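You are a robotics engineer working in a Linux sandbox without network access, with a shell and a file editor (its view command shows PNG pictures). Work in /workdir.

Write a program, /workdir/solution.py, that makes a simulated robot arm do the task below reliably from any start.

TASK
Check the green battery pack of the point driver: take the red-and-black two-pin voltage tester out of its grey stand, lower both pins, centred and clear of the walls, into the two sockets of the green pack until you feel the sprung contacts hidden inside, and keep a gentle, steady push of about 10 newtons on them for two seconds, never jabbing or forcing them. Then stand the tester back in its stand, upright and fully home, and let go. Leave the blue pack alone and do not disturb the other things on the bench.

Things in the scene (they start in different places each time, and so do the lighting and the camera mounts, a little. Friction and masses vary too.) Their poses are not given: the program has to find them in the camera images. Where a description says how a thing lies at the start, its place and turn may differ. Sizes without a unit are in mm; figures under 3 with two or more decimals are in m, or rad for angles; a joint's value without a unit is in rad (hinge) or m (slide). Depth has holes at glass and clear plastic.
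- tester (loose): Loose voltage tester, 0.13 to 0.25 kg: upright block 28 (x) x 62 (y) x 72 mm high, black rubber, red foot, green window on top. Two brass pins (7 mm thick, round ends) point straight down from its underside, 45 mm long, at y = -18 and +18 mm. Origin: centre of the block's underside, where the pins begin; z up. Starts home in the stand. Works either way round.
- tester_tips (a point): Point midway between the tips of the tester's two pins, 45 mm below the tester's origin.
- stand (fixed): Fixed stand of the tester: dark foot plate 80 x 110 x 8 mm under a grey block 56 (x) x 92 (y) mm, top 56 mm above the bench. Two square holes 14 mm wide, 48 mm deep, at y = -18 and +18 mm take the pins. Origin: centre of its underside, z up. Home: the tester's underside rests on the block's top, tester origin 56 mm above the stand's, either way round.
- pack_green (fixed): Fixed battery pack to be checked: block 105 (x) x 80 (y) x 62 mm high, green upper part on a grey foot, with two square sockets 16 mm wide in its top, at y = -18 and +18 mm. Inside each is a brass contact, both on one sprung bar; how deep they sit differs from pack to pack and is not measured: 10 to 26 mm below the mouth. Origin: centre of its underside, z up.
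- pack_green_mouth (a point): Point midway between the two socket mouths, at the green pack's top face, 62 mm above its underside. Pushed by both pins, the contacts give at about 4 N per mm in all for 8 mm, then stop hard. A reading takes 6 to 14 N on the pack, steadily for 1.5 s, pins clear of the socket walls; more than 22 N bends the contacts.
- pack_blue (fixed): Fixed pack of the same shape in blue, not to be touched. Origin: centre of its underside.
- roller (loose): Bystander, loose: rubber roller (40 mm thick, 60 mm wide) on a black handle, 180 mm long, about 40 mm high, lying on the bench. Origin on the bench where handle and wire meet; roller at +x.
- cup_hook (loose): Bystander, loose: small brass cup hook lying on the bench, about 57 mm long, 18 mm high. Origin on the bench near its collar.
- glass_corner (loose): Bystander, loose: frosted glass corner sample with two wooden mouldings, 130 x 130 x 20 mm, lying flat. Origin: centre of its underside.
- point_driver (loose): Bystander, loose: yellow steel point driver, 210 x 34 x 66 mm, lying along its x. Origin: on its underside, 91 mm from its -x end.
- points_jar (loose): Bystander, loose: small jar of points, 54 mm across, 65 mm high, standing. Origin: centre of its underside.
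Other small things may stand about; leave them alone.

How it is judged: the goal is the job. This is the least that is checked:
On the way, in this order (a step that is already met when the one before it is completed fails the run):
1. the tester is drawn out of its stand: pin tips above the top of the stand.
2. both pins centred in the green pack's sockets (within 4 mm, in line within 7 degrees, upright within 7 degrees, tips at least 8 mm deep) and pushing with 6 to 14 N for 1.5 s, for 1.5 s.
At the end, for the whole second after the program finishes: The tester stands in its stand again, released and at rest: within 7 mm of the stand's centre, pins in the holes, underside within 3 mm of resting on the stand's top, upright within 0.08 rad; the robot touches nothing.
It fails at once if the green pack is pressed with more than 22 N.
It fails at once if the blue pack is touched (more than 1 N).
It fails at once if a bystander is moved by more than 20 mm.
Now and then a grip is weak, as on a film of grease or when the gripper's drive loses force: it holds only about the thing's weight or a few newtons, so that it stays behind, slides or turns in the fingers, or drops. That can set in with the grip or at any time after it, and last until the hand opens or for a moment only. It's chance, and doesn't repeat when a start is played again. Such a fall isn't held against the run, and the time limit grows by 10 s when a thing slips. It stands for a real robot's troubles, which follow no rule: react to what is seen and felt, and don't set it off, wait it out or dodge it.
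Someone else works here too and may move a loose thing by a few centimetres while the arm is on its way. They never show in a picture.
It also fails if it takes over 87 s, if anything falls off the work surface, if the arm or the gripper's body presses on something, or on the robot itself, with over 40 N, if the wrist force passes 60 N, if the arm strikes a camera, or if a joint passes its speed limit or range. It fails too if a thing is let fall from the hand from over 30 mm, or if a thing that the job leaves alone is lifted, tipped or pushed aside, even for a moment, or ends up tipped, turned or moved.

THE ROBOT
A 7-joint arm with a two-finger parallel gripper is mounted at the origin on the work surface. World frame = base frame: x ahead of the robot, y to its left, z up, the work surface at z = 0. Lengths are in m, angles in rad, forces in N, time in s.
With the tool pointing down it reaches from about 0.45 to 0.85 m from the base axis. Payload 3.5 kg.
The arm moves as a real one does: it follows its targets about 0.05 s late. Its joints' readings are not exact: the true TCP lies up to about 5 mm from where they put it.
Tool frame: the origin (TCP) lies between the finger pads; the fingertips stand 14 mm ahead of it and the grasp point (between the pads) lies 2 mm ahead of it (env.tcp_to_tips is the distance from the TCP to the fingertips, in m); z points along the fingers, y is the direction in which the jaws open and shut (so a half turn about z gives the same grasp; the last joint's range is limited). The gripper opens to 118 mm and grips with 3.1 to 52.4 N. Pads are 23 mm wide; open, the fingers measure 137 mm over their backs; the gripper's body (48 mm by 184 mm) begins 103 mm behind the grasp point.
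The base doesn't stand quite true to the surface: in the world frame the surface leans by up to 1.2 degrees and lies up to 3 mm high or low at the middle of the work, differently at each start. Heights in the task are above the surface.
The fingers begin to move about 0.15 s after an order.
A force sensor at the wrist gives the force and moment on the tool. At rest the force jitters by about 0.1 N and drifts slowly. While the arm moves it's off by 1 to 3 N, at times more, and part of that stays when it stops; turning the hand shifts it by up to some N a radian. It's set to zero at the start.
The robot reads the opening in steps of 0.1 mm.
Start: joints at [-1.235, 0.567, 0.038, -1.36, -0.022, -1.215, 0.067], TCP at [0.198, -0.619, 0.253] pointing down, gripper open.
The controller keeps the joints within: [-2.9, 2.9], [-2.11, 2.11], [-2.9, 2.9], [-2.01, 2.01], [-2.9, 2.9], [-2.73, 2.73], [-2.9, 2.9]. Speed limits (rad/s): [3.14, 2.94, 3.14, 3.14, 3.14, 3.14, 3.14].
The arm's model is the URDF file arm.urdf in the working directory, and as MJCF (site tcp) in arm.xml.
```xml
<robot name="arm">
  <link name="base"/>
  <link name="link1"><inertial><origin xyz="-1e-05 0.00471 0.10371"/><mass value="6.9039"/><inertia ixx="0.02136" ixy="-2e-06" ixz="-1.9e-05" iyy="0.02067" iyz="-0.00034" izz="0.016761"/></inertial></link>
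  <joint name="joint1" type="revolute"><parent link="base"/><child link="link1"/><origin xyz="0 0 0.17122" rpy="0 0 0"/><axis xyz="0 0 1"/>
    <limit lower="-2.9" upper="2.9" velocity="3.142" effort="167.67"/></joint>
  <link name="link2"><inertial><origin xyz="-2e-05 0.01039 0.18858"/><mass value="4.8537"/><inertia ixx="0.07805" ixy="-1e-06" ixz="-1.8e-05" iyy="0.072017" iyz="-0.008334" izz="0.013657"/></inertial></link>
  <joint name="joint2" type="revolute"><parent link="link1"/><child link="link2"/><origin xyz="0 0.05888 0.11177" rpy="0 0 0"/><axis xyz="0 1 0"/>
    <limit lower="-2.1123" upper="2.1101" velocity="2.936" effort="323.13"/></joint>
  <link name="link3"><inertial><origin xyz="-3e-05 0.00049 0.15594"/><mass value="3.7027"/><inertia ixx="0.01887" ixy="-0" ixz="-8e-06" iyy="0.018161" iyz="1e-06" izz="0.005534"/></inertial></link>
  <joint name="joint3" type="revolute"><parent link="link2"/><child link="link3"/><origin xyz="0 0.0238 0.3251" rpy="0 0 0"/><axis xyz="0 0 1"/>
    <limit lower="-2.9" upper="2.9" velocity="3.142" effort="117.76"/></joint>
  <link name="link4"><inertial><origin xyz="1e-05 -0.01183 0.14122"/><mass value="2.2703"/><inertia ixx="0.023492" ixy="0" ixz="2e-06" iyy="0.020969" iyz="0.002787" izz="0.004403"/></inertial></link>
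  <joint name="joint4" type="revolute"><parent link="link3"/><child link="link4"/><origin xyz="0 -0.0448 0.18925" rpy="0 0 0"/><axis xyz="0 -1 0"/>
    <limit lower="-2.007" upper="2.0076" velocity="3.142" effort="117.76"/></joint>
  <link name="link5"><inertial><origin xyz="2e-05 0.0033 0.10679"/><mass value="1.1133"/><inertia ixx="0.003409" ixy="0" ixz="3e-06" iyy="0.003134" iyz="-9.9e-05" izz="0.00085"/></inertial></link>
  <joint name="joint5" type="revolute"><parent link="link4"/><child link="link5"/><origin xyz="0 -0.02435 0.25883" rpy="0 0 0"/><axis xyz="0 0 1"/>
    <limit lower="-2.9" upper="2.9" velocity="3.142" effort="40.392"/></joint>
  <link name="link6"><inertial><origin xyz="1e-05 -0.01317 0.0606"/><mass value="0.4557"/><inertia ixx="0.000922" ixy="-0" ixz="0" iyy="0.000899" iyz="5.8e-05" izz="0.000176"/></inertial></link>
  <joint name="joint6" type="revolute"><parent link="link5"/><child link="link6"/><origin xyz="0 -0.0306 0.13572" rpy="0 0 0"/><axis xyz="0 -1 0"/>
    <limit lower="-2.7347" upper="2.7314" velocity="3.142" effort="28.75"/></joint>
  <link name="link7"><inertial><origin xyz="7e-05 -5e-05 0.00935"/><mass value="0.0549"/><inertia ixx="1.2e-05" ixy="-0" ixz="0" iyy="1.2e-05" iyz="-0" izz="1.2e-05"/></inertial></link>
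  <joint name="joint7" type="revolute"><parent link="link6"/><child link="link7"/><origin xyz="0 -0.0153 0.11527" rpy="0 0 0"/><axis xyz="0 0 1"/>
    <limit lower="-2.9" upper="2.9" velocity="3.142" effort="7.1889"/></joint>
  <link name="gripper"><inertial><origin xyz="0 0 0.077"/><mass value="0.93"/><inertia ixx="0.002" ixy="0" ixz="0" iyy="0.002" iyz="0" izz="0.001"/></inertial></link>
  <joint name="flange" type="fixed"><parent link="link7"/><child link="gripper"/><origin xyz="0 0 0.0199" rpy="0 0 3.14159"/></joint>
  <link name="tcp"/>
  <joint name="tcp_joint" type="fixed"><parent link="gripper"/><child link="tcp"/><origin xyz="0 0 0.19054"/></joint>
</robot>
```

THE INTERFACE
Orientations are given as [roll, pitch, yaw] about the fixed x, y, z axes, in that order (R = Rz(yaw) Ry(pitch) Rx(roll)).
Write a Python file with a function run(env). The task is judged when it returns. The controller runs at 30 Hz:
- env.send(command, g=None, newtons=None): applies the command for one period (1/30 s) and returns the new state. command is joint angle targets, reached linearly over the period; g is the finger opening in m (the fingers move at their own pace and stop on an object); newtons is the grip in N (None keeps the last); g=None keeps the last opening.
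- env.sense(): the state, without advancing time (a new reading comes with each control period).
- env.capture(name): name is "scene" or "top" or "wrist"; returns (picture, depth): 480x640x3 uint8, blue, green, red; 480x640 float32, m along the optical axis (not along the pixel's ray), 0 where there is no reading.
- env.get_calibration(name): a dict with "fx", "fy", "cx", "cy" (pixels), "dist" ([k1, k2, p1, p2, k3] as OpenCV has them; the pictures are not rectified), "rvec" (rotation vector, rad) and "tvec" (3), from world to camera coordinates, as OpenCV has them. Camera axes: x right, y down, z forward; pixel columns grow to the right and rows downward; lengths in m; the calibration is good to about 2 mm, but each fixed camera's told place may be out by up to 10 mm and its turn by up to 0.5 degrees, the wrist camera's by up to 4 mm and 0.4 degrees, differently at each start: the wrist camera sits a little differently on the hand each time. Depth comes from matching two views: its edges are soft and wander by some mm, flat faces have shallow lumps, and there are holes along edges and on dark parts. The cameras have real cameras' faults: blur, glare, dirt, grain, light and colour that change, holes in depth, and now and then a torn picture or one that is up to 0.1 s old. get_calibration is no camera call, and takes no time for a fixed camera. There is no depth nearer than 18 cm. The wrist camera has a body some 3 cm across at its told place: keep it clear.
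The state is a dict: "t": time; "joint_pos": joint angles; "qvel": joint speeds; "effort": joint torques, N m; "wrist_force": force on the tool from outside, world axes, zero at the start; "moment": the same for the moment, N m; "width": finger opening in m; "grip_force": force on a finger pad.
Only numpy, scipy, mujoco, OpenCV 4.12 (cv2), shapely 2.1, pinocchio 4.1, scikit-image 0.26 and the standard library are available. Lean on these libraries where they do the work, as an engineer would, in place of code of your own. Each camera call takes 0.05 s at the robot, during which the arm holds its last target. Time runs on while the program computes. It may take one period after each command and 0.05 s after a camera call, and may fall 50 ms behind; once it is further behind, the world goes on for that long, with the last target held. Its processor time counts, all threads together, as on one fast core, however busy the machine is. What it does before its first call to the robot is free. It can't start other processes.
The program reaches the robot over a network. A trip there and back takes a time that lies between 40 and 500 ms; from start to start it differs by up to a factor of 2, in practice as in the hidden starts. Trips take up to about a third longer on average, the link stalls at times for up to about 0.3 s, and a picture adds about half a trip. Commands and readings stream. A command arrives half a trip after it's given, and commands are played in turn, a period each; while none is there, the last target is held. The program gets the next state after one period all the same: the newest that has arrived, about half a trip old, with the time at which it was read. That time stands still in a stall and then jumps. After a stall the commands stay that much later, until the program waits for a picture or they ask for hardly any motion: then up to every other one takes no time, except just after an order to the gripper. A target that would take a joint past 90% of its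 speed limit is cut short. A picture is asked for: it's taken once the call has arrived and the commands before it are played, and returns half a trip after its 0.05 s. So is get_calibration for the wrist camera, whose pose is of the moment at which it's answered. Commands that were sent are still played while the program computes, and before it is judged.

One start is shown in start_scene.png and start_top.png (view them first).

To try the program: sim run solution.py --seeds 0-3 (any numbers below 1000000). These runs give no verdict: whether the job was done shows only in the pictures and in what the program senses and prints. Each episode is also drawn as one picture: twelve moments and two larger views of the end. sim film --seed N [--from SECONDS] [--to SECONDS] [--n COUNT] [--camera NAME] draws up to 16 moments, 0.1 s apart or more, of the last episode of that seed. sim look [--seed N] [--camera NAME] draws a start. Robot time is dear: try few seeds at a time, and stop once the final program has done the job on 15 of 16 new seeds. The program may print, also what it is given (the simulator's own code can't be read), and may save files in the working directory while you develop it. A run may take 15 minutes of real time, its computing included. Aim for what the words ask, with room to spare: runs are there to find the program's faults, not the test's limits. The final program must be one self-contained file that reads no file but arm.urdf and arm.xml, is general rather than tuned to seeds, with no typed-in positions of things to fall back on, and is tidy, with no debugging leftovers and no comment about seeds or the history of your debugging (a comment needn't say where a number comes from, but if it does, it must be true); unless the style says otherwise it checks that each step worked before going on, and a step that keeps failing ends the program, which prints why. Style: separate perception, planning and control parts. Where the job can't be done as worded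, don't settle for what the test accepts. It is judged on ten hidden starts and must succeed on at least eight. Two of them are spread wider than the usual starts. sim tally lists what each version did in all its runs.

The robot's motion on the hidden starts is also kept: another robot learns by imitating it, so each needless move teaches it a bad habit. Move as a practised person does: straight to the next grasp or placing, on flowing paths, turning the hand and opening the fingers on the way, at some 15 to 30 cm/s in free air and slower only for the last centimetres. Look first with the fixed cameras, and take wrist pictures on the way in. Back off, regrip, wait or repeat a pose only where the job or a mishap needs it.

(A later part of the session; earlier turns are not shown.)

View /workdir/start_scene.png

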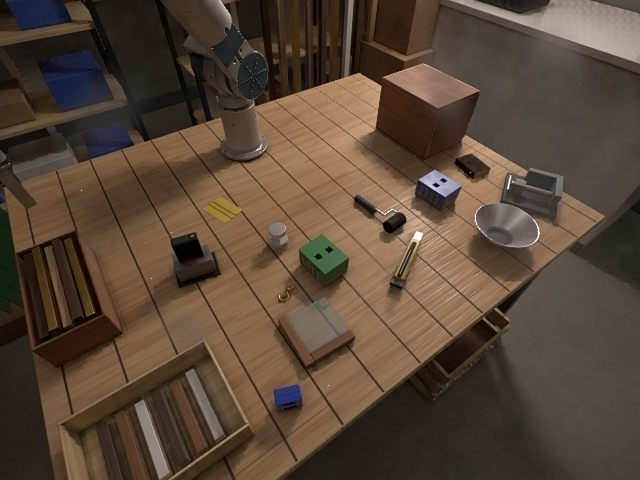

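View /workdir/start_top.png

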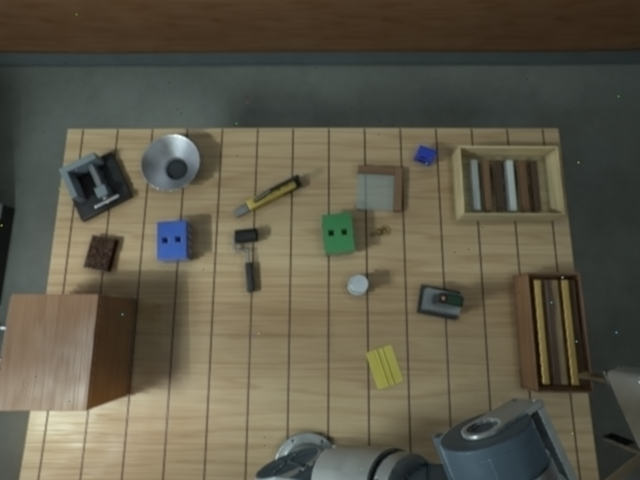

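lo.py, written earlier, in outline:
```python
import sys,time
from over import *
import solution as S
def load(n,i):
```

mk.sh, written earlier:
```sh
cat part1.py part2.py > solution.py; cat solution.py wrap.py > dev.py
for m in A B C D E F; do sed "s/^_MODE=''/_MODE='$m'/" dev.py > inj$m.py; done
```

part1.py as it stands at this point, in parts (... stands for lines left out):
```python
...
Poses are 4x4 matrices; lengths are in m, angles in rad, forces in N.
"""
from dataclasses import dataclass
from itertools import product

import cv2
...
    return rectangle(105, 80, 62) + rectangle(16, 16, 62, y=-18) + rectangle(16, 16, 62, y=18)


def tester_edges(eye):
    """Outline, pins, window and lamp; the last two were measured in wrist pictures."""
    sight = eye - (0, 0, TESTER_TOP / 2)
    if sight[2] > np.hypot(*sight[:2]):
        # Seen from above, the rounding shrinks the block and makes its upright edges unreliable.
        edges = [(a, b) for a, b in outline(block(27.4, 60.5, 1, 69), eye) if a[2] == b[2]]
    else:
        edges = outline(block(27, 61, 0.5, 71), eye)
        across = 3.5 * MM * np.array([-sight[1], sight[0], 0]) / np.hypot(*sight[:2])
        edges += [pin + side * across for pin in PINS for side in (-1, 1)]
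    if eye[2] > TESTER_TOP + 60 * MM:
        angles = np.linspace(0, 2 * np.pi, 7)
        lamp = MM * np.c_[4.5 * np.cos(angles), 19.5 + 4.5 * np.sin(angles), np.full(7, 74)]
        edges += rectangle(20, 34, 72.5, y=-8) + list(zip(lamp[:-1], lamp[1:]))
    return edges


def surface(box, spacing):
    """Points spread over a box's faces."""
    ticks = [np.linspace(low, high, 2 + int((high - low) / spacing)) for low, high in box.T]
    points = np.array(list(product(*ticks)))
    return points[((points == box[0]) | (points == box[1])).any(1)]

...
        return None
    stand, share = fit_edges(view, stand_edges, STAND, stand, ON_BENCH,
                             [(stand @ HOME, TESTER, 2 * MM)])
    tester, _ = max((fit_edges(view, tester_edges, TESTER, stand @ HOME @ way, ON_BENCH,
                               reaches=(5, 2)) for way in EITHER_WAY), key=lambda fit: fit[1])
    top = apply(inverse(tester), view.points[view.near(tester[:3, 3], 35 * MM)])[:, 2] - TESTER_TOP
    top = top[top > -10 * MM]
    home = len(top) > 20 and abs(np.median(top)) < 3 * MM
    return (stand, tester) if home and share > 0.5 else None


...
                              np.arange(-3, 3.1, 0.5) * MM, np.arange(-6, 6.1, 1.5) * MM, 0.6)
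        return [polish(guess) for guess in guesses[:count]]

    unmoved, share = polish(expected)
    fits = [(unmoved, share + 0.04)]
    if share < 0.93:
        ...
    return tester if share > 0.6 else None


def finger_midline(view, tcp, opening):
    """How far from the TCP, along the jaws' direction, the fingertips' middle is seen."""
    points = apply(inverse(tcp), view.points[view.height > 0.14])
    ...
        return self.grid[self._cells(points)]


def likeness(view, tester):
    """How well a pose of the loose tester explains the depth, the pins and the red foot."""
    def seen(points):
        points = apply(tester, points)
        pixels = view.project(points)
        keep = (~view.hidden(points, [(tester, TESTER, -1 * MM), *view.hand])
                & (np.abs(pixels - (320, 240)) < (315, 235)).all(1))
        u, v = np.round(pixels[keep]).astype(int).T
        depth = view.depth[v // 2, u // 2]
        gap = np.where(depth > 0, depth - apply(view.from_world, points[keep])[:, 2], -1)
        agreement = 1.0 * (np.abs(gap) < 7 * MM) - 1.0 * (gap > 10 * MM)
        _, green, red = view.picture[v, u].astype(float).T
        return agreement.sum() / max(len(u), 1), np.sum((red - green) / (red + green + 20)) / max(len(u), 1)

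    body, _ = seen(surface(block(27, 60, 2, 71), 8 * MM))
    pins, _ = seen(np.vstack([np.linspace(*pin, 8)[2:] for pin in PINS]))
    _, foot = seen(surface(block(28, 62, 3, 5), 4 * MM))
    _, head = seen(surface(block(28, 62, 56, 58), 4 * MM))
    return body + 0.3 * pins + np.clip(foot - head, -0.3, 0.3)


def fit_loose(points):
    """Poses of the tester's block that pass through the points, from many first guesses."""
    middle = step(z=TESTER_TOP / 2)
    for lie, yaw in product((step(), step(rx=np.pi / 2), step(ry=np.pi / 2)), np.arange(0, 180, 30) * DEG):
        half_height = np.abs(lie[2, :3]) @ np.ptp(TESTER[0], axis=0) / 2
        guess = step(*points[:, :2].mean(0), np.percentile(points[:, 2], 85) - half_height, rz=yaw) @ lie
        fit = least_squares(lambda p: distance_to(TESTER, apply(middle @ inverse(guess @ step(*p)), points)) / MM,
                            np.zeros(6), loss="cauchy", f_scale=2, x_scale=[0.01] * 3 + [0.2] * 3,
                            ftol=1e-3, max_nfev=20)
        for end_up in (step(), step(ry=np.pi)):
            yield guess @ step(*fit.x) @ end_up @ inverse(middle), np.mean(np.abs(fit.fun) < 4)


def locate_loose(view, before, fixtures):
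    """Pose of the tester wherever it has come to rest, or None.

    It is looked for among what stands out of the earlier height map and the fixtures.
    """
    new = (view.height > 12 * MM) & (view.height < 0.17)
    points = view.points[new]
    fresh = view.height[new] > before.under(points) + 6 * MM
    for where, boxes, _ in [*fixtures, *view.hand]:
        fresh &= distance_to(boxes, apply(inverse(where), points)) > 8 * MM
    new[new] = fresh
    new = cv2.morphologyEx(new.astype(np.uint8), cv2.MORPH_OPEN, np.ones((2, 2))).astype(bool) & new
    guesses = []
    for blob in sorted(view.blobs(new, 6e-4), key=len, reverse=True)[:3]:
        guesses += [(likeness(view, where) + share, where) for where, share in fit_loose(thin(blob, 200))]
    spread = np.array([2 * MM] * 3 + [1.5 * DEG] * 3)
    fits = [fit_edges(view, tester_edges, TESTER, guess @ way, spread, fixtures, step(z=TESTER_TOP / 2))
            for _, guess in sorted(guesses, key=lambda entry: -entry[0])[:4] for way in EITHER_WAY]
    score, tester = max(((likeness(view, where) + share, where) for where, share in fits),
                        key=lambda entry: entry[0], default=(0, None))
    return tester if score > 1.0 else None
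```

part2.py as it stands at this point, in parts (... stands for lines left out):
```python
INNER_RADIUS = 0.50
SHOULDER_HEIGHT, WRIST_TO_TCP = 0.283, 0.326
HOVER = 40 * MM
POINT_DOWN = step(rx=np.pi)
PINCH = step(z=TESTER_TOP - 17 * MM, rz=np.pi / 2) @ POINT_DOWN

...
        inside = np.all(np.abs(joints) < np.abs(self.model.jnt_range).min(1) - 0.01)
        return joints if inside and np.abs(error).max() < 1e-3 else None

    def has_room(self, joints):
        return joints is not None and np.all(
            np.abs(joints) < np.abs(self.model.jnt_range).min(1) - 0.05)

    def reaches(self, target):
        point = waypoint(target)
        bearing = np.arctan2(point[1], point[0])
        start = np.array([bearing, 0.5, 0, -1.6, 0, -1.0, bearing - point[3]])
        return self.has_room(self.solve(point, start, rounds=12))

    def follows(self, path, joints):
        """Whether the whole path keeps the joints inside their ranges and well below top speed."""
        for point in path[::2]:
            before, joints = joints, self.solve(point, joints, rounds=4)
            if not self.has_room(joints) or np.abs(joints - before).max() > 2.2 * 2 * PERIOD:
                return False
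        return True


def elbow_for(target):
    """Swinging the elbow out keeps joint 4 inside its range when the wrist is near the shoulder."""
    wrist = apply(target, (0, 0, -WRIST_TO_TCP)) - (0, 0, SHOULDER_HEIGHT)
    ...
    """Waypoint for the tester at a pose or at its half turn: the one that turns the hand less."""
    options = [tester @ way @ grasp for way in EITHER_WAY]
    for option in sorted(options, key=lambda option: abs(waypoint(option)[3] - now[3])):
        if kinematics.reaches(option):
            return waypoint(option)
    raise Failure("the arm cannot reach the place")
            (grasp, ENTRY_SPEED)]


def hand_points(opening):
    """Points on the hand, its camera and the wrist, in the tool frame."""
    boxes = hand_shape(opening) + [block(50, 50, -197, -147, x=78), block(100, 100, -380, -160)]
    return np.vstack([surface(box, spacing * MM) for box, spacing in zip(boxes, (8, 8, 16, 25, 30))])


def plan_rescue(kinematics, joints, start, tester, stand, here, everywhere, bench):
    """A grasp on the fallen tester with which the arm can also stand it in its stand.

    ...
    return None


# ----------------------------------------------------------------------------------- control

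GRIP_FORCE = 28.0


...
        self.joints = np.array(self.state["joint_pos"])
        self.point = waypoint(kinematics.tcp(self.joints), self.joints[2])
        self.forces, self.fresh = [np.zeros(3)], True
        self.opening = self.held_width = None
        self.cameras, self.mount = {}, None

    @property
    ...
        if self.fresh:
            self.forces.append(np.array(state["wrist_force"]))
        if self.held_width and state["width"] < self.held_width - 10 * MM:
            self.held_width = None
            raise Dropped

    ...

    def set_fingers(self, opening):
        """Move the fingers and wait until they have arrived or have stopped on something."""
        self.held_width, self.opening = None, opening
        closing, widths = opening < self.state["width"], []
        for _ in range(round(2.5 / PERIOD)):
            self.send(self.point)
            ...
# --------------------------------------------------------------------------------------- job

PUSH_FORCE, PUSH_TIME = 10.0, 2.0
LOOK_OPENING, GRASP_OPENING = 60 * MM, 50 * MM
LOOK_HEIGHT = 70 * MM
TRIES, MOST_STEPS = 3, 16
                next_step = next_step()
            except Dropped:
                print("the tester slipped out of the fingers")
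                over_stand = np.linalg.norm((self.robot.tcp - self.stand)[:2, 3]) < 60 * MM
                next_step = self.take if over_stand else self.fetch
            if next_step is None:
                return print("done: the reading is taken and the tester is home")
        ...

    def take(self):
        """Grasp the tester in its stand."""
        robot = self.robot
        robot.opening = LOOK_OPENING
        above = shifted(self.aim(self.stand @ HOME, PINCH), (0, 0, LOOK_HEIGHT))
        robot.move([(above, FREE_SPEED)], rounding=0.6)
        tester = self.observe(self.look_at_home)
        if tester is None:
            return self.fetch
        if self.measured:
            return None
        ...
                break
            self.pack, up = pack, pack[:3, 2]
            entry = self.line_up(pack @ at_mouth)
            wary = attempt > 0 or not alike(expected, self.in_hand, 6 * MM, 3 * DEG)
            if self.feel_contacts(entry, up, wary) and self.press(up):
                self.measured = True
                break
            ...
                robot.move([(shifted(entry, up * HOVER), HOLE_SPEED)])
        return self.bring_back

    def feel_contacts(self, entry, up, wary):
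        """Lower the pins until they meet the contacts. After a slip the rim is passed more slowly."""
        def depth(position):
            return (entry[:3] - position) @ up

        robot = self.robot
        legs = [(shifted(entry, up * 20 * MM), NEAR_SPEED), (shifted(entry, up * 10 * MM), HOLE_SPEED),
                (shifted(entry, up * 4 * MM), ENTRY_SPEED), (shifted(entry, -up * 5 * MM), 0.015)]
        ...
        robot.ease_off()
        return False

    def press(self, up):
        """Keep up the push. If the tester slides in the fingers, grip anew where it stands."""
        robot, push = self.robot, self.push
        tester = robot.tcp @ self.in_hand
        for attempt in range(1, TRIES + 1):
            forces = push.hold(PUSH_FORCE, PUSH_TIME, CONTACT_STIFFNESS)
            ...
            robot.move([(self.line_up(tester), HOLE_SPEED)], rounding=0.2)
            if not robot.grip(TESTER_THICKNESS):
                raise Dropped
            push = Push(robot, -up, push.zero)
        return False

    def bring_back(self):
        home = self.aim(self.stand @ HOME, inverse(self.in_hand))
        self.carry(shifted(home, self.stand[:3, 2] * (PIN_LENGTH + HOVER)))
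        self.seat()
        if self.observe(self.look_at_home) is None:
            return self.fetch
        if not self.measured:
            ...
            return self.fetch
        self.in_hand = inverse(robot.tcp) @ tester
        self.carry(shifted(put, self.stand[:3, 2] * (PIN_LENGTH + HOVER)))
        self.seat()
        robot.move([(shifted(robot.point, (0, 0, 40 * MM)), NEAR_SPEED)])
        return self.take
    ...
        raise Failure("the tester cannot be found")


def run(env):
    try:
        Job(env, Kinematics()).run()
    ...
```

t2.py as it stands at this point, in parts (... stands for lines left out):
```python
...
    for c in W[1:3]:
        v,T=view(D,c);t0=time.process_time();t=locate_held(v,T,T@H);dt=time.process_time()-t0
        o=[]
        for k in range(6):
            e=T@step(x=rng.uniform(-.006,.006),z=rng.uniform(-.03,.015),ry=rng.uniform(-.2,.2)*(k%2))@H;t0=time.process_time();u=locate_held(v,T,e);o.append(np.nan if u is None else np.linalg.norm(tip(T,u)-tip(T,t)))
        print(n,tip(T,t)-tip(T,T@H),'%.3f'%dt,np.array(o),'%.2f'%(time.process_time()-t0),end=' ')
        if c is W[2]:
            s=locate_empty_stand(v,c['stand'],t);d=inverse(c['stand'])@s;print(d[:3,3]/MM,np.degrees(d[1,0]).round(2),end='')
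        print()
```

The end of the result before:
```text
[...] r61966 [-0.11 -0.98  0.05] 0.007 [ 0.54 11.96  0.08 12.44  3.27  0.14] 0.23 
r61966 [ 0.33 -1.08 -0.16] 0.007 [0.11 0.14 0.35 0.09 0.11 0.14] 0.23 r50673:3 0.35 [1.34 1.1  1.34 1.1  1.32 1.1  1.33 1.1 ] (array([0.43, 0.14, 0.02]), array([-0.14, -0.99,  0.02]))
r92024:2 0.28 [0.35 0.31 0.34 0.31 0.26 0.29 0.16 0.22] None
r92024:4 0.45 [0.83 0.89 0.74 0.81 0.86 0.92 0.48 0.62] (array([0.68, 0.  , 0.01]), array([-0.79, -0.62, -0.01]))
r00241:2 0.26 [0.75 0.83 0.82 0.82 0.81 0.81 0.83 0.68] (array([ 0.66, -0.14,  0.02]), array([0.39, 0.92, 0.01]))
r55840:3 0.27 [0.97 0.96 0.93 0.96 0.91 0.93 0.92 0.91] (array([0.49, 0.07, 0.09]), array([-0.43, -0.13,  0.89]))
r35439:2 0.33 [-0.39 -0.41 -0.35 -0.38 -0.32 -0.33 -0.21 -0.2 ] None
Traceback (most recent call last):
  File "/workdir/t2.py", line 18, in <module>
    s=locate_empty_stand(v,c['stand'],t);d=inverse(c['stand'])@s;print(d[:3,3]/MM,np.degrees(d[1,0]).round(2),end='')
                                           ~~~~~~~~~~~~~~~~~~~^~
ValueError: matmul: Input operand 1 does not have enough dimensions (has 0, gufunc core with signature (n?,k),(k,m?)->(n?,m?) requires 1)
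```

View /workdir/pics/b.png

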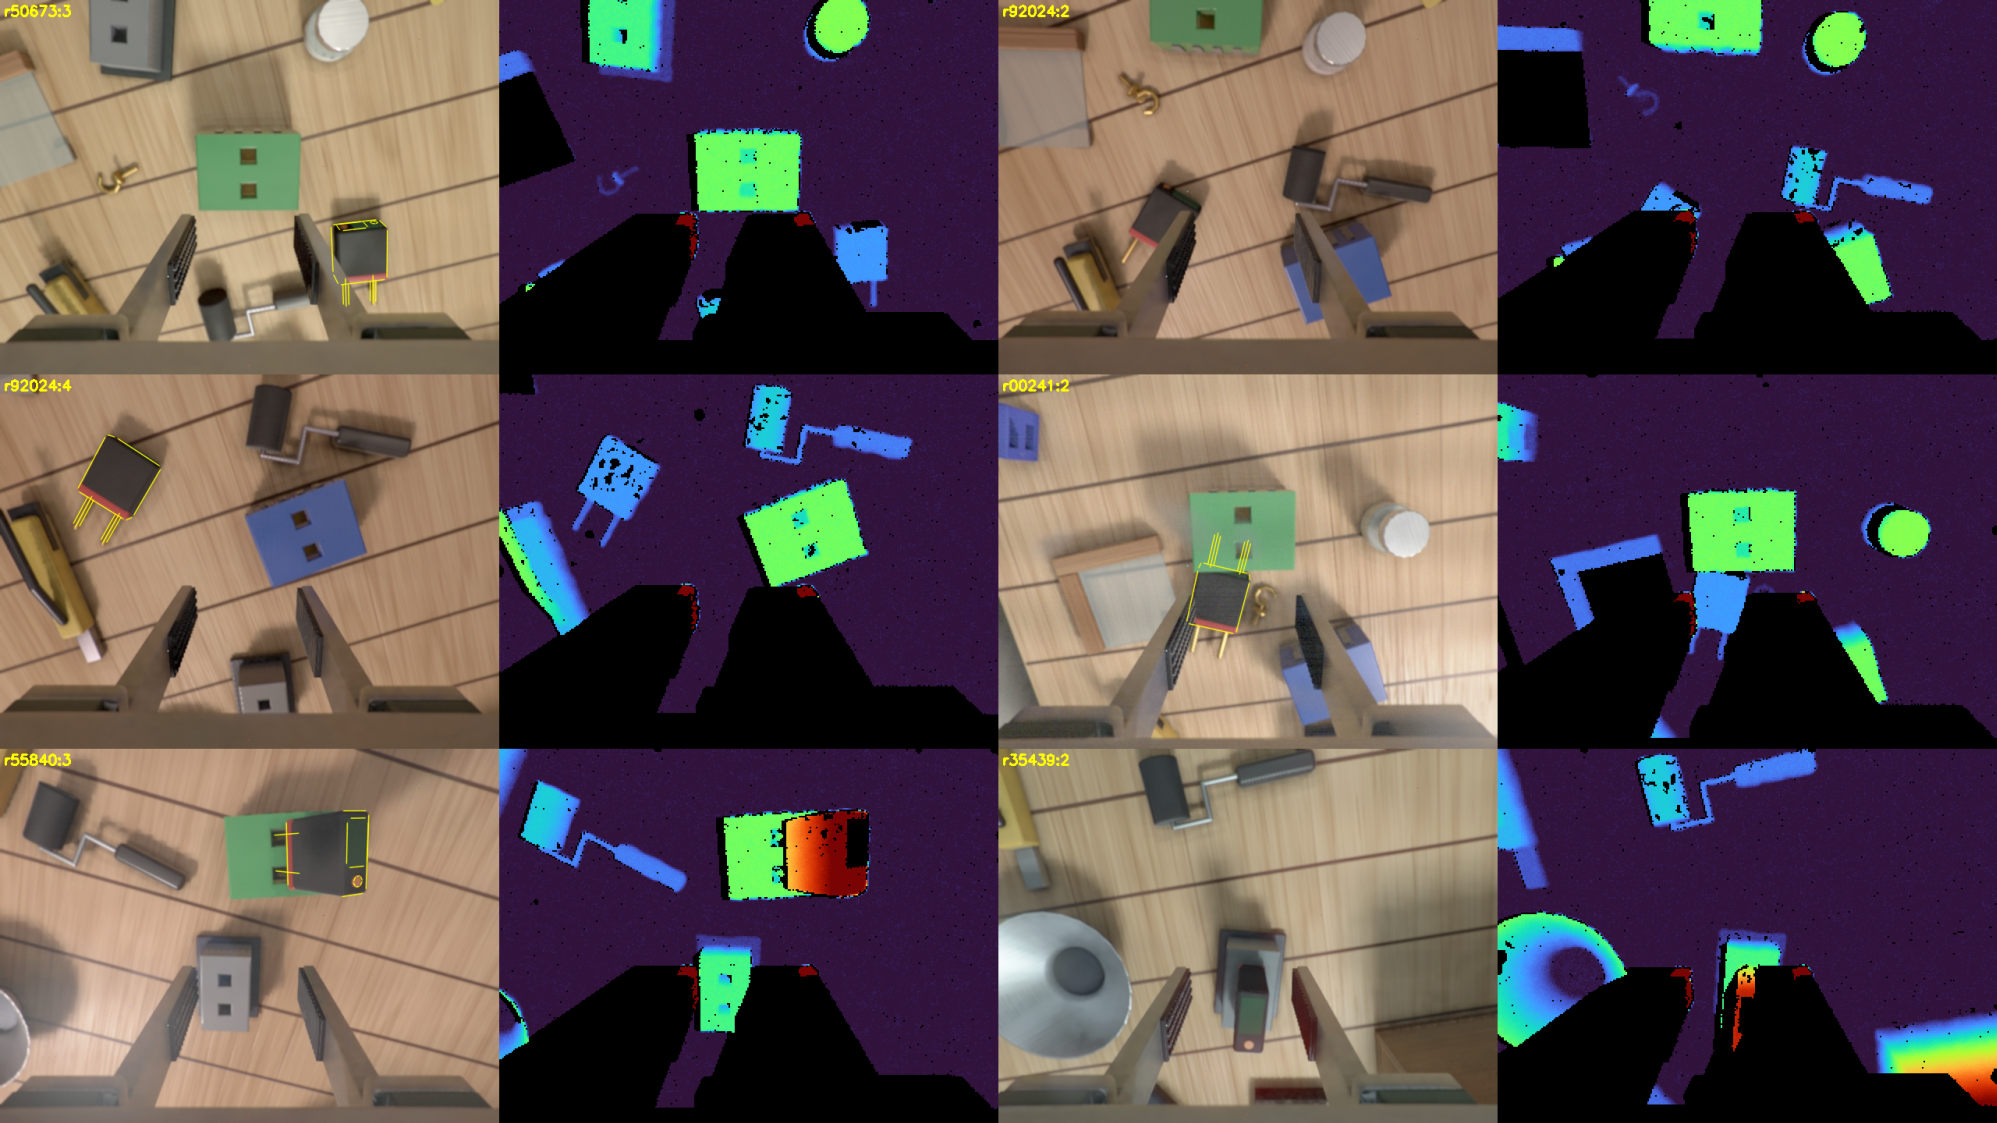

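```bash
cd /workdir; cat > mc.py <<'E'
import sys,time
from lo import *
from collections import Counter
D,c,v,T,before=load('r92024',4);t=locate_loose(v,before,[(c['stand'],STAND,0.),(c['pack'],PACK,0.)])
g=np.mgrid[-40:40:.1,-50:80:.1].T;P=np.dstack([np.full(g.shape[:2],14*np.sign(t[2,0])),g])*MM
o=cv2.remap(c['im'],v.project(apply(t,P)).astype(np.float32),None,cv2.INTER_CUBIC).astype(float);print([(z,int((o[(z+50)*10,200:600,2]-o[(z+50)*10,200:600,1]).mean())) for z in range(-3,15)])
flat=HeightMap(v,v.height>9,0);stand=c['stand']
q=c['s']['joint_pos'];start=waypoint(T,q[2])
for r in (.42,.48,.55,.62,.7):
    row=[]
    for a in range(0,360,30):
        te=v.on_bench(r,0,a*DEG)@step(z=.014)@step(ry=np.pi/2)@step(z=-.036);t0=time.process_time()
        p=plan_rescue(K,q,start,te,stand,flat,before,v.bench)
        row.append('  --  ' if p is None else '%2.0f/%2.0f '%(np.degrees(np.arccos(-pose_of(p[0])[2,2])),np.degrees(np.arccos(-pose_of(p[1])[2,2]))))
    print(r,*row,round(time.process_time()-t0,2))
E
OMP_NUM_THREADS=1 python mc.py
```

```text
[(-3, 32), (-2, 36), (-1, 44), (0, 58), (1, 77), (2, 94), (3, 102), (4, 103), (5, 102), (6, 101), (7, 99), (8, 92), (9, 74), (10, 45), (11, 20), (12, 7), (13, 5), (14, 5)]
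0.42 45/45  44/45    --     --     --     --     --     --     --     --     --     --   0.18
0.48 45/45  44/45    --     --     --     --     --     --     --     --     --   30/60  0.12
0.55 45/45  44/45    --     --     --     --     --     --     --     --     --   30/60  0.18
0.62 45/45  44/45  44/45    --     --   30/60    --     --   39/53    --     --   30/60  0.13
0.7 30/60  29/60  44/45  29/60  29/60    --     --     --   46/45  46/45  31/60  30/60  0.11
```

```bash
cd /workdir; cat > mc2.py <<'E'
from lo import *
D,c,v,T,before=load('r92024',4);stand=c['stand'];print(stand[:3,3])
def ik(t,el):
    p=waypoint(t,el);b=np.arctan2(p[1],p[0]);out=[]
    rng=K.model.jnt_range.copy();K.model.jnt_range[:]=[-9,9]
    j=K.solve(p,np.array([b,.5,0,-1.6,0,-1,b-p[3]]),30);K.model.jnt_range[:]=rng;return j
for a in (90,120,180,270):
  te=v.on_bench(.55,0,a*DEG)@step(z=.014)@step(ry=np.pi/2)@step(z=-.036)
  for tilt in (-45,45):
    for way in EITHER_WAY:
        g=step(z=.036)@way@POINT_DOWN@step(ry=tilt*DEG)@step(z=-.01);t=te@g
        if t[2,2]<0: print(a,tilt,'cam up' if t[2,0]>0 else 'cam dn',waypoint(t)[3:],ik(t,None),K.reaches(t),[ (ik(stand@HOME@w@g,None),bool(K.reaches(stand@HOME@w@g))) for w in EITHER_WAY] if a==90 else '')
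E
OMP_NUM_THREADS=1 python mc2.py
```

```text
[0.58 0.3  0.  ]
90 -45 cam up [-1.58 -0.77  0.01 -0.  ] [ 0.43  0.9  -0.   -1.82 -0.85 -1.    2.69] True [(array([ 0.33,  1.2 , -0.  , -0.68,  0.4 , -1.94,  0.53]), True), (None, False)]
90 45 cam dn [ 1.57  0.77 -0.01 -0.  ] [ 0.43  0.9  -0.   -1.82 -0.85 -1.   -0.45] True [(array([ 0.33,  1.2 , -0.  , -0.68,  0.4 , -1.94, -2.62]), True), (None, False)]
120 -45 cam up [-1.06 -0.77  0.02 -0.73] [ 0.96  1.12 -0.73 -2.06 -0.81 -0.17  2.43] False 
120 45 cam dn [ 2.08  0.77 -0.02 -0.73] [ 0.96  1.12 -0.73 -2.06 -0.81 -0.17 -0.71] False 
180 -45 cam up [-0.02 -0.79  0.03 -1.45] [ 2.42 -1.7  -1.45 -2.42 -2.37 -1.77  1.54] False 
180 45 cam dn [ 3.12  0.79 -0.03 -1.45] [ 2.42 -1.7  -1.45 -2.42 -2.37 -1.77 -1.6 ] False 
270 -45 cam up [ 1.58 -0.8  -0.01 -0.  ] [-0.39  0.92 -0.   -1.63  0.83 -1.13 -2.54] True 
270 45 cam dn [-1.57  0.8   0.01 -0.  ] [-0.39  0.92 -0.   -1.63  0.83 -1.13  0.6 ] True
```

```bash
cd /workdir; python - <<'E'
s=open('part1.py').read()
def rep(a,b):
    global s
    assert a in s,a
    s=s.replace(a,b)
def between(a,b,new):
    global s
    i=s.index(a);j=s.index(b,i) if b else len(s);s=s[:i]+new+s[j:]
between('def tester_edges','def surface','''def tester_edges(eye):
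    """What shows from the point eye: outline, pins, and the foot, window and lamp as pictured."""
    sight = eye - (0, 0, TESTER_TOP / 2)
    from_above = sight[2] > np.hypot(*sight[:2])
    if from_above:  # the rounding shrinks the block and makes its upright edges unreliable
        edges = [(a, b) for a, b in outline(block(27.4, 60.5, 1, 69), eye) if a[2] == b[2]]
    else:
        edges = outline(block(27, 61, 0.5, 71), eye)
    if abs(eye[0]) > 90 * MM or not from_above:
        across = 3.5 * MM * np.array([-sight[1], sight[0], 0]) / np.hypot(*sight[:2])
        edges += [pin + side * across for pin in PINS for side in (-1, 1)]
    if abs(eye[0]) > 90 * MM:
        edges.append(MM * np.array([[np.copysign(14, eye[0]), y, 9.5] for y in (-28, 28)]))
    if eye[2] > TESTER_TOP + 60 * MM:
        angles = np.linspace(0, 2 * np.pi, 7)
        lamp = MM * np.c_[4.5 * np.cos(angles), 19.5 + 4.5 * np.sin(angles), np.full(7, 74)]
        edges += rectangle(20, 34, 72.5, y=-8) + list(zip(lamp[:-1], lamp[1:]))
    return edges


''')
between('    unmoved, share = polish(expected)','def finger_midline','''    def best():
        return max(fits, key=lambda fit: fit[1])

    unmoved, share = polish(expected)
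    fits = [(unmoved, share + 0.04)]
    if best()[1] < 0.97:
        fits += nearby(unmoved, 3)
    if best()[1] < 0.87:
        centred = tcp @ step(y=(inverse(tcp) @ (unmoved - expected))[1, 3]) @ inverse(tcp) @ expected
        for guess in search_held(view, tcp, centred, np.arange(-30, 31, 3) * DEG,
                                 np.arange(-15, 15.1, 1) * MM, np.arange(-24, 37, 3) * MM, 1.5)[:3]:
            fits += nearby(guess, 3)
    if best()[0] is not unmoved:
        fits += nearby(best()[0], 6)
    return best()[0] if best()[1] > 0.65 else None


''')
rep("    tester, _ = max((fit_edges(view, tester_edges, TESTER, stand @ HOME @ way, ON_BENCH,\n                               reaches=(5, 2)) for way in EITHER_WAY), key=lambda fit: fit[1])",
"    tester, match = max((fit_edges(view, tester_edges, TESTER, stand @ HOME @ way, ON_BENCH,\n                                   reaches=(6, 3, 2)) for way in EITHER_WAY), key=lambda fit: fit[1])")
rep("if home and share > 0.5 else None","if home and min(share, match) > 0.5 else None")
between('def likeness','def fit_loose','''def likeness(view, tester):
    """How well a pose of the loose tester explains the depth, the pins and the red foot."""
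    def seen(points):
        points = apply(tester, points)
        pixels = view.project(points)
        keep = (~view.hidden(points, [(tester, TESTER, -1 * MM), *view.hand])
                & (np.abs(pixels - (320, 240)) < (315, 235)).all(1))
        if not keep.any():
            return 0.0, 0.0
        u, v = np.round(pixels[keep]).astype(int).T
        depth = view.depth[v // 2, u // 2]
        gap = np.where(depth > 0, depth - apply(view.from_world, points[keep])[:, 2], -1)
        _, green, red = view.picture[v, u].astype(float).T
        redness = (red - green) / (red + green + 20)
        return np.mean(np.abs(gap) < 7 * MM) - np.mean(gap > 10 * MM), redness.mean()

    body, _ = seen(surface(block(27, 60, 2, 71), 8 * MM))
    pins, _ = seen(np.vstack([np.linspace(*pin, 8)[2:] for pin in PINS]))
    _, foot = seen(surface(block(28, 50, 4, 6), 4 * MM))
    _, head = seen(surface(block(28, 50, 64, 66), 4 * MM))
    return body + 0.3 * pins + np.clip(2 * (foot - head), -0.4, 0.4)


''')
between('def fit_loose',None,'''def fit_loose(points):
    """Distinct poses of the middle of the tester's block that pass through the points."""
    centred, found = [block(28, 62, -36, 36)], []
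    lies = (step(), step(rx=np.pi / 2), step(ry=np.pi / 2))
    for lie, yaw in product(lies, np.arange(0, 180, 30) * DEG):
        height = np.percentile(points[:, 2], 85) - np.abs(lie[2, :3]) @ centred[0][1]
        guess = step(*points[:, :2].mean(0), height, rz=yaw) @ lie
        fit = least_squares(lambda p: distance_to(centred, apply(inverse(guess @ step(*p)), points)) / MM,
                            np.zeros(6), loss="cauchy", f_scale=2, x_scale=[0.01] * 3 + [0.2] * 3,
                            ftol=1e-3, max_nfev=20)
        found.append((fit.cost, guess @ step(*fit.x)))
    distinct = []
    for _, where in sorted(found, key=lambda entry: entry[0]):
        if all(np.abs((inverse(other) @ where).diagonal()).min() < 0.98 for other in distinct):
            distinct.append(where)
    return distinct[:3]


def new_things(view, before, fixtures):
    """Blobs of points that stand out of an earlier height map and the fixtures, largest first."""
    new = (view.height > 12 * MM) & (view.height < 0.17)
    points = view.points[new]
    keep = view.height[new] > before.under(points) + 6 * MM
    for where, boxes, _ in [*fixtures, *view.hand]:
        keep &= distance_to(boxes, apply(inverse(where), points)) > 7 * MM
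    new[new] = keep
    new &= cv2.morphologyEx(new.astype(np.uint8), cv2.MORPH_OPEN, np.ones((3, 3))) > 0
    return sorted(view.blobs(new, 3e-4), key=len, reverse=True)[:3]


def locate_loose(view, blobs, fixtures):
    """Pose of the tester, if it is one of the blobs, however it has come to rest; or None."""
    spread, middle = np.array([3 * MM] * 3 + [1.5 * DEG] * 3), step(z=TESTER_TOP / 2)
    for blob in blobs:
        fits = [fit_edges(view, tester_edges, TESTER, guess @ end_up @ way @ inverse(middle), spread,
                          fixtures, middle, reaches=(10, 5, 2))
                for guess in fit_loose(thin(blob, 200))
                for end_up, way in product((step(), step(ry=np.pi)), EITHER_WAY)]
        scores = [likeness(view, tester) + share for tester, share in fits]
        if max(scores) > 1.35:
            return fits[np.argmax(scores)][0]
    return None
''')
open('part1.py','w').write(s)

s=open('part2.py').read()
between('    def has_room','def elbow_for','''    def has_room(self, joints):
        return joints is not None and np.all(
            np.abs(joints) < np.abs(self.model.jnt_range).min(1) - 0.05)

    def reaches(self, point):
        bearing = np.arctan2(point[1], point[0])
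        start = np.array([bearing, 0.5, 0, -1.6, 0, -1.0, bearing - point[3]])
        return self.has_room(self.solve(point, start, rounds=12))

    def follows(self, path, joints):
        """Whether the whole path keeps the joints inside their ranges and well below top speed."""
        for point in path[::2]:
            before, joints = joints, self.solve(point, joints, rounds=4)
            if not self.has_room(joints) or np.abs(joints - before).max() > 2.4 * 2 * PERIOD:
                return False
        return True


''')
rep("if kinematics.reaches(option):","if kinematics.reaches(waypoint(option)):")
between('def plan_rescue','# ----------------------------------------------------------------------------------- control','''@dataclass
class Transfer:
    """Waypoints at which to pick the tester up and put it down, and its size between the pads."""
    pick: np.ndarray
    put: np.ndarray
    size: float


class Rescue:
    """Plans how to get a fallen tester back into its stand.

    The hand leans about the jaws' axis, one way when picking up and the other when putting down.
    """

    def __init__(self, kinematics, start, joints, view, nearby, everywhere):
        self.kinematics, self.start, self.joints, self.view = kinematics, start, joints, view
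        self.nearby, self.everywhere = nearby, everywhere
        self.hands = {size: hand_points(size + 24 * MM) for size in (TESTER_THICKNESS, TESTER_WIDTH)}

    def clearance(self, points, heights):
        bench = self.view.bench
        return (points @ (*-bench[:2], 1) - bench[2] - heights.under(points)).min()

    def hand_fits(self, tool, size):
        points = self.hands[size]
        return all(self.clearance(apply(at, points), self.nearby) > 4 * MM
                   and self.clearance(apply(at, points[points[:, 2] < -0.1]), self.everywhere) > 5 * MM
                   for at in (tool, tool @ step(z=-30 * MM)))

    def grasps(self, tester):
        """(tool pose in the tester's frame, size) of the grasps that are free, least leaning first.

        Only those are kept in which the wrist camera sees a side of the tester, and so its tilt.
        """
        found = []
        for (size, jaws, side), way, tilt in product(
                ((TESTER_THICKNESS, step(rz=np.pi / 2), TESTER_WIDTH), (TESTER_WIDTH, step(), TESTER_THICKNESS)),
                EITHER_WAY, np.arange(-90, 91, 7.5) * DEG):
            centre = step(z=TESTER_TOP / 2) @ jaws @ way @ POINT_DOWN @ step(ry=tilt)
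            lean = np.arccos(np.clip(-(tester @ centre)[2, 2], -1, 1))
            if lean < 62 * DEG and np.hypot(*apply(centre, CAMERA_PLACE)[:2]) > side / 2 + 40 * MM:
                free = (grasp for grasp in (centre @ step(z=-back * MM) for back in (8, 12, 16))
                        if self.hand_fits(tester @ grasp, size))
                found += [(lean ** 2 + tilt ** 2, grasp, size) for grasp in islice(free, 1)]
        return [entry[1:] for entry in sorted(found, key=lambda entry: entry[0])]

    def postures(self, tool):
        """Waypoints, with different elbows, at which the pose can be taken and left upwards."""
        points = [waypoint(tool, elbow) for elbow in {elbow_for(tool), -0.6, -1.3, 0.6}]
        return [point for point in sorted(points, key=lambda point: abs(point[6]))
                if self.kinematics.reaches(point) and self.kinematics.reaches(shifted(point, (0, 0, 0.1)))]

    def transfer(self, tester, places):
        """The first way to move the tester to one of the places that the arm can follow."""
        for (grasp, size), place in product(self.grasps(tester), places):
            puts = self.postures(place @ grasp) if self.hand_fits(place @ grasp, size) else []
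            for put, pick in product(puts, self.postures(tester @ grasp) if puts else []):
                above = shifted(put, (0, 0, PIN_LENGTH + HOVER))
                legs = (reach_legs(self.start, pick) + carry_legs(pick, above, inverse(grasp), self.everywhere)
                        + [(put, NEAR_SPEED)])
                if self.kinematics.follows(plan_path(self.start, legs), self.joints):
                    return Transfer(pick, put, size)
        return None

    def to_stand(self, tester, stand):
        return self.transfer(tester, [stand @ HOME @ way for way in EITHER_WAY])

    def to_better_place(self, tester):
        """Lay it flat on a free spot with its top away from the base, where it is easy to grasp."""
        centre = apply(tester, (0, 0, TESTER_TOP / 2))[:2]
        spots = sorted(product(np.arange(0.36, 0.72, 0.03), np.arange(-0.39, 0.40, 0.03)),
                       key=lambda spot: np.hypot(*(spot - centre)))
        room, places = surface(block(0, 130, -70, 70), 10 * MM), []
        room = np.vstack([room * (0, share, 1) for share in np.linspace(0, 1, 7)])
        face = step() if tester[2, 0] < 0 else step(rz=np.pi)
        for x, y in spots:
            place = (self.view.on_bench(x, y, np.arctan2(y, x)) @ step(z=TESTER_THICKNESS / 2, ry=np.pi / 2)
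                     @ step(z=-TESTER_TOP / 2) @ face)
            floor = apply(place @ step(z=20 * MM), room)
            if max(self.nearby.under(floor).max(), self.everywhere.under(floor).max()) < 9 * MM:
                places.append(place)
                if len(places) == 4:
                    break
        return self.transfer(tester, places)


''')
rep("POINT_DOWN = step","CAMERA_PLACE = MM * np.array([78, 0, -172])\nPOINT_DOWN = step")
between('            wary = attempt','            if self.feel_contacts','''            wary = attempt > 0 or has_slipped(expected, self.in_hand)
''')
rep('''def hand_points(''','''def has_slipped(before, after):
    """Whether the pins' tips sit notably differently in the hand."""
    x, y, z = apply(inverse(before) @ after, (0, 0, -PIN_LENGTH))
    return np.hypot(x, y) > 2.5 * MM or abs(z + PIN_LENGTH) > 4 * MM


def hand_points(''')
between('    def feel_contacts','    def press','''    def enter(self, rim, up, wary):
        """Bring the pins' tips to the rim of a pair of holes; returns whether nothing was met.

        After a slip the tips are less certain, so they feel their way past the rim.
        """
        legs = [(shifted(rim, up * level * MM), speed)
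                for level, speed in ((20, NEAR_SPEED), (10, HOLE_SPEED), (5, ENTRY_SPEED))]
        if not wary:
            return legs
        if self.robot.move_guarded(legs) and not Push(self.robot, -up).touch(9 * MM, 4.5 * MM, 1 * MM):
            return []
        print("the pins met the rim")
        self.robot.ease_off()
        return None

    def feel_contacts(self, rim, up, wary):
        """Lower the pins until they meet the contacts; returns the Push that did, or None."""
        def depth(position):
            return (rim[:3] - position[:3]) @ up

        robot, legs = self.robot, self.enter(rim, up, wary)
        if legs is None or legs and not robot.move_guarded(
                legs + [(shifted(rim, -up * 5 * MM), 0.015)], hand_over=lambda: depth(robot.point) > -2.5 * MM):
            return None
        push = Push(robot, -up)
        touched = push.touch(CONTACT_DEPTHS[1] + 6 * MM - depth(robot.point), 13 * MM, 2.5 * MM)
        reached = depth(robot.tcp[:, 3])
        if touched and reached > CONTACT_DEPTHS[0] - 4 * MM:
            print(f"contacts felt {reached / MM:.0f} mm down")
            return push
        print("the pins met something too early" if touched else "no contacts were felt")
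        robot.ease_off()
        return None

''')
rep("            if self.feel_contacts(entry, up, wary) and self.press(up):","            push = self.feel_contacts(entry, up, wary)\n            if push and self.press(push):")
rep("def press(self, up):","def press(self, push):")
rep("        robot, push = self.robot, self.push\n","        robot = self.robot\n")
rep("push = Push(robot, -up, push.zero)","push = Push(robot, push.direction, push.zero)")
rep("        self.seat()\n        if self.observe","        self.seat(wary=False)\n        if self.observe")
between('    def seat','def run(env)','''    def seat(self, wary):
        """From above the stand: lower the tester until it is felt to rest, and let go."""
        robot = self.robot
        for attempt in range(TRIES):
            expected, stand = self.in_hand, self.observe(self.look_at_stand)
            wary = wary or attempt > 0 or stand is None or has_slipped(expected, self.in_hand)
            stand = self.stand if stand is None else stand
            home, up = self.line_up(stand @ HOME), stand[:3, 2]
            legs = self.enter(shifted(home, up * PIN_LENGTH), up, wary)
            if legs is not None:
                legs += [(shifted(home, up * 42 * MM), ENTRY_SPEED)] if legs else []
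                if self.set_down(home, up, legs):
                    return self.let_go()
                self.observe(self.look_in_hand)
                if abs((robot.tcp @ self.in_hand - stand @ HOME)[:3, 3] @ up) < 6 * MM:
                    return self.let_go()  # it had only slid in the fingers
            print("the tester did not go home")
            robot.move([(shifted(home, up * (PIN_LENGTH + HOVER)), HOLE_SPEED)])
        raise Failure("the tester does not go into its stand")

    def set_down(self, place, up, legs, doubt=2 * MM):
        """Follow legs, then sink to place; returns whether the tester was felt to rest there."""
        def height(position):
            return (position[:3] - place[:3]) @ up

        robot = self.robot
        legs = legs + [(shifted(place, up * (doubt + level * MM)), speed)
                       for level, speed in ((6, HOLE_SPEED), (1.5, ENTRY_SPEED), (-4, 0.01))]
        if not robot.move_guarded(legs, hand_over=lambda: height(robot.point) < doubt):
            return False
        touched = Push(robot, -up).touch(2 * doubt + 3 * MM, 6 * MM, 1.2 * MM)
        robot.ease_off()
        return touched and abs(height(robot.tcp[:, 3])) < doubt + 2 * MM

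    def let_go(self):
        """Open, and draw the fingers back along themselves."""
        robot = self.robot
        robot.set_fingers(robot.held_width + 22 * MM)
        robot.opening = max(robot.opening, LOOK_OPENING)
        back = shifted(robot.point, -robot.tcp[:3, 2] * 35 * MM)
        robot.move([(back, NEAR_SPEED), (shifted(back, (0, 0, LOOK_HEIGHT + robot.point[2] - back[2])), NEAR_SPEED)])

    def fetch(self):
        """Find the tester after a mishap, and stand it in its stand if it is not there."""
        robot = self.robot
        tester, view = self.search()
        if any(alike(self.stand @ HOME @ way, tester, 9 * MM, 12 * DEG) for way in EITHER_WAY):
            return self.take
        rescue = Rescue(self.kinematics, robot.point, robot.joints, view,
                        HeightMap(view, other_things(view, tester, self.stand), 0), self.before)
        direct = rescue.to_stand(tester, self.stand)
        transfer = direct or rescue.to_better_place(tester)
        if transfer is None:
            raise Failure("the tester lies where the hand cannot get at it")
        print("picking the tester up" + ("" if direct else " to turn it round"))
        robot.opening = transfer.size + 24 * MM
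        legs = reach_legs(robot.point, transfer.pick)
        robot.move(legs[:2])
        robot.move_guarded(legs[2:])
        if not robot.grip(transfer.size):
            return self.fetch
        self.in_hand, up = inverse(robot.tcp) @ tester, self.stand[:3, 2]
        self.carry(shifted(transfer.put, up * (PIN_LENGTH + HOVER)))
        if direct:
            self.seat(wary=True)
            return self.take
        self.set_down(transfer.put, up, [], doubt=6 * MM)
        self.lost_at = robot.tcp[:2, 3]
        self.let_go()
        return self.fetch

    def search(self):
        """Look at the place where the tester was lost, then around it; returns (pose, view)."""
        robot = self.robot
        robot.opening = WIDE_OPENING
        fixtures = [(self.stand, STAND, 0.0), (self.pack, PACK, 0.0)]
        spots = [self.lost_at + offset for offset in ((0, 0), (0, 0.17), (0, -0.17))]
        for _ in range(2 * TRIES):
            if not spots:
                break
            spot = spots.pop(0)
            robot.move([(shifted(robot.point, (0, 0, max(0.18 - robot.point[2], 0))), NEAR_SPEED),
                        (lookout(self.kinematics, robot.point, spot), FREE_SPEED)])
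            view = self.observe(lambda view: view)
            blobs = new_things(view, self.before, fixtures)
            tester = locate_loose(view, blobs, fixtures)
            if tester is not None and in_full_view(view, tester):
                return tester, view
            seen = [blob[:, :2].mean(0) for blob in blobs] if tester is None else [tester[:2, 3]]
            spots = [place for place in seen[:1] if np.hypot(*(place - spot)) > 30 * MM] + spots
        raise Failure("the tester cannot be found")


''')
rep('''def has_slipped(''','''def lookout(kinematics, now, spot):
    """Waypoint from which the wrist camera looks at a spot, well clear of the fingers."""
    bearing = np.arctan2(spot[1], spot[0])
    for yaw in (now[3], bearing + np.copysign(np.pi / 2, now[3] - bearing)):
        point = waypoint(step(*spot, 0.23, rz=yaw) @ step(x=-60 * MM) @ POINT_DOWN)
        if abs(point[3] - bearing) < 2.2 and kinematics.reaches(point):
            return point
    raise Failure("the tester lies out of reach")


def has_slipped(''')
rep('''                over_stand = np.linalg.norm((self.robot.tcp - self.stand)[:2, 3]) < 60 * MM
''','''                self.lost_at = self.robot.lost_at
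                over_stand = np.hypot(*(self.lost_at - self.stand[:2, 3])) < 50 * MM
''')
rep("            self.held_width = None\n            raise Dropped","            self.held_width, self.lost_at = None, self.tcp[:2, 3]\n            raise Dropped")
rep("self.opening = self.held_width = None","self.opening = self.held_width = self.lost_at = None")
rep("                self.lost_at = self.robot.lost_at\n","")
s=s.replace("self.lost_at - self.stand","self.robot.lost_at - self.stand").replace("        self.lost_at = robot.tcp[:2, 3]\n        self.let_go()","        self.let_go()").replace("[self.lost_at + offset","[robot.let_go_at + offset")
s=s.replace("lost_at","let_go_at")
rep("        self.held_width, self.opening = None, opening\n","        self.held_width, self.opening, self.let_go_at = None, opening, self.tcp[:2, 3]\n")
rep("        tester = self.observe(self.look_at_home)\n        if tester is None:\n","        tester, robot.let_go_at = self.observe(self.look_at_home), self.stand[:2, 3]\n        if tester is None:\n")
rep("LOOK_OPENING, GRASP_OPENING = 60 * MM, 50 * MM","WIDE_OPENING, LOOK_OPENING, GRASP_OPENING = 110 * MM, 60 * MM, 50 * MM")
rep("GRIP_FORCE = 28.0","GRIP_FORCE = 20.0")
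open('part2.py','w').write(s)

s=open('part1.py').read()
rep("import product","import islice, product")
s+='''

def in_full_view(view, tester):
    """Whether the tester's block shows above the fingers, whose shadow blanks the depth."""
    pixels = view.project(apply(tester, surface(TESTER[0], 1)))
    return np.all((pixels > (70, 10)) & (pixels < (570, 280)))


def other_things(view, tester, stand):
    """The pixels of raised things other than the tester and its stand."""
    points = view.points.reshape(-1, 3)
    gap = np.minimum(distance_to(TESTER + [block(8, 44, -45, 0)], apply(inverse(tester), points)), 1)
    return (gap.reshape(view.valid.shape) > 7 * MM) & (view.height > 4 * MM) & (view.height < 0.17)
'''
s=s.replace("other_things(view, tester, stand)","other_things(view, tester)").replace(" and its stand.\"\"\"\n    points = view.points.reshape",".\"\"\"\n    points = view.points.reshape").replace("np.minimum(distance_to(TESTER + [block(8, 44, -45, 0)], apply(inverse(tester), points)), 1)","distance_to(TESTER + [block(8, 44, -45, 0)], apply(inverse(tester), points))")
open('part1.py','w').write(s)
s=open('part2.py').read();rep("other_things(view, tester, self.stand)","other_things(view, tester)");open('part2.py','w').write(s)
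s=open('lo.py').read();rep("t=locate_loose(v,before,[(c['stand'],STAND,0.),(c['pack'],PACK,0.)])","fx=[(c['stand'],STAND,0.),(c['pack'],PACK,0.)];t=locate_loose(v,new_things(v,before,fx),fx)");rep("rec[-8:]","rec[:12]");open('lo.py','w').write(s)
s=open('t2.py').read();rep("        if c is W[2]:","        if c is W[2] and 'back' in c['tag']:");rep("for k in range(6)","for k in range(8)");rep("ry=rng.uniform(-.2,.2)*(k%2))@H","ry=rng.uniform(-.2,.2)*(k%2))@H if k<6 else T@step(z=rng.uniform(-.005,0),ry=rng.uniform(-.09,.09))@H");open('t2.py','w').write(s)
E
sh mk.sh; cat > mc.py <<'E'
import sys,time
from lo import *
D,c,v,T,before=load('r92024',4)
flat=HeightMap(v,v.height>9,0)
q=c['s']['joint_pos'];start=waypoint(T,q[2]);ln=lambda p:np.degrees(np.arccos(-pose_of(p)[2,2]))
for stand in (c['stand'],v.on_bench(.44,-.42,-.35),v.on_bench(.45,0.2,.4)):
  for r in (.42,.5,.6,.7):
    row=[];tm=0
    for a in range(0,360,45):
        te=v.on_bench(r,-.1,a*DEG)@step(z=.014)@step(ry=np.pi/2)@step(z=-.036);t0=time.process_time()
        R=Rescue(K,start,q,v,flat,before);p=R.to_stand(te,stand);k=' '
        if p is None: p=R.to_better_place(te);k='T'
        row.append('   --  ' if p is None else k+'%2.0f/%2.0f '%(ln(p.pick),ln(p.put)));tm=max(tm,time.process_time()-t0)
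    print(r,*row,round(tm,2))
E
export OMP_NUM_THREADS=1; python mc.py & python t2.py r92610 r75443 r00622 r64891 r61966 r50673x 2>&1 | grep ^r > t2.txt &  python lo.py r50673:3 r92024:2 r92024:4 r00241:2 r55840:3 r35439:5 > lo.txt; wait; cat t2.txt lo.txt
```

```text
0.42  45/45   44/45   44/45     --   T 1/ 1  T 1/ 1   46/45   31/60  0.78
0.5  45/45   44/45   44/45  T 7/ 7  T15/15   46/45   46/45   31/60  0.68
0.6  45/45   44/45   44/45  T22/22  T23/22   38/53   46/45   38/53  0.98
0.7 T22/22   44/45   44/45   29/60   38/53   38/53   46/45   31/60  1.1
0.42  45/45   44/45   51/37     --   T 1/ 1  T 1/ 1   46/45   31/60  0.75
0.5  45/45   44/45   44/45  T 7/ 7  T15/15   46/45   46/45   31/60  0.65
0.6  45/45   44/45   44/45   22/68   23/68   38/53   46/45   38/53  0.36
0.7  22/68   44/45   44/45   29/60   38/53   38/53   46/45   31/60  0.45
0.42  45/44   44/44   44/44     --   T 1/ 1  T 1/ 1  T46/45  T31/30  0.77
0.5  45/44   44/44   44/44    7/82   15/74   46/44   46/44  T31/30  1.62
0.6  45/44   44/44   44/44   22/67   23/67   38/52   46/44   38/52  0.37
0.7  22/67   44/44   44/44   29/59   38/52   38/52   46/44   31/59  0.34
r92610 [-1.32 -0.1   2.11] 0.189 [0.93 0.75 0.64 0.9  0.79 0.89 1.39 0.81] 0.09 
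r92610 [-1.46 -0.04  0.9 ] 0.007 [1.74 1.77 0.26 1.84 1.85 1.79 1.77 1.8 ] 0.09 [-0.05 -0.1  -0.17] -0.13
r75443 [-0.35 -0.58  0.74] 0.095 [0.25 0.02 0.12 0.01 0.1  0.03 0.26 0.06] 0.10 
r75443 [-0.12 -0.54  0.32] 0.094 [0.64 0.43 0.11 0.08 0.07 0.03 0.1  0.03] 0.09 [0.35 0.25 0.41] -0.24
r00622 [ 0.6  -0.15 -1.88] 0.040 [0.37 0.32 0.33 0.17 0.46 0.39 0.37 0.59] 0.01 
r00622 [ 0.49 -0.13 -1.91] 0.040 [0.46 0.16 0.39 0.2  0.83 0.72 0.66 0.26] 0.04 [-0.57  0.42  1.33] -0.04
r64891 [ 0.1  -0.05  0.32] 0.006 [0.5  0.13 5.87 0.31 0.16 6.   5.45 0.72] 0.10 
r64891 [ 0.25 -0.   -0.04] 0.039 [0.39 0.09 0.53 1.74 1.1  0.12 0.59 0.59] 0.28 [-0.14  0.02  0.31] -0.44
r61966 [-0.11 -0.98  0.05] 0.007 [0.05 0.11 0.18 0.2  0.55 0.13 0.13 0.08] 0.10 
r61966 [ 0.33 -1.08 -0.16] 0.007 [ 0.5   0.41  0.1   0.31  0.44 53.29  0.13  0.08] 0.11 
r50673:3 0.48 [0.18 0.18 1.29 1.12 0.37 0.28 0.5  0.44 0.55 0.74 0.44 0.48] (array([0.43, 0.14, 0.01]), array([-0.19, -0.98,  0.04]))
r92024:2 0.30 [-0.24 -0.24  0.74  0.72  0.13  0.11 -0.17 -0.14  0.24  0.22 -0.29 -0.29] (array([0.68, 0.  , 0.01]), array([-0.77, -0.64,  0.02]))
r92024:4 0.30 [ 0.07  0.17  0.73  0.78  0.08  0.31 -0.04 -0.02  0.33  0.37 -0.08  0.05] (array([ 0.68, -0.  ,  0.01]), array([-0.78, -0.62,  0.01]))
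r00241:2 0.34 [0.52 0.52 0.83 0.83 0.45 0.45 1.19 1.2  0.47 0.32 0.78 0.64] (array([ 0.69, -0.08,  0.02]), array([-0.38, -0.93, -0.01]))
r55840:3 0.29 [ 1.09  1.17  0.16  0.16  0.15  0.24  0.01  0.04 -0.14  0.    0.11  0.22] (array([0.49, 0.07, 0.09]), array([-0.43, -0.14,  0.89]))
r35439:5 0.90 [ 0.08  0.11 -0.06 -0.06 -0.2  -0.25 -0.38 -0.4  -1.12 -1.12 -0.03 -0.03] None
```

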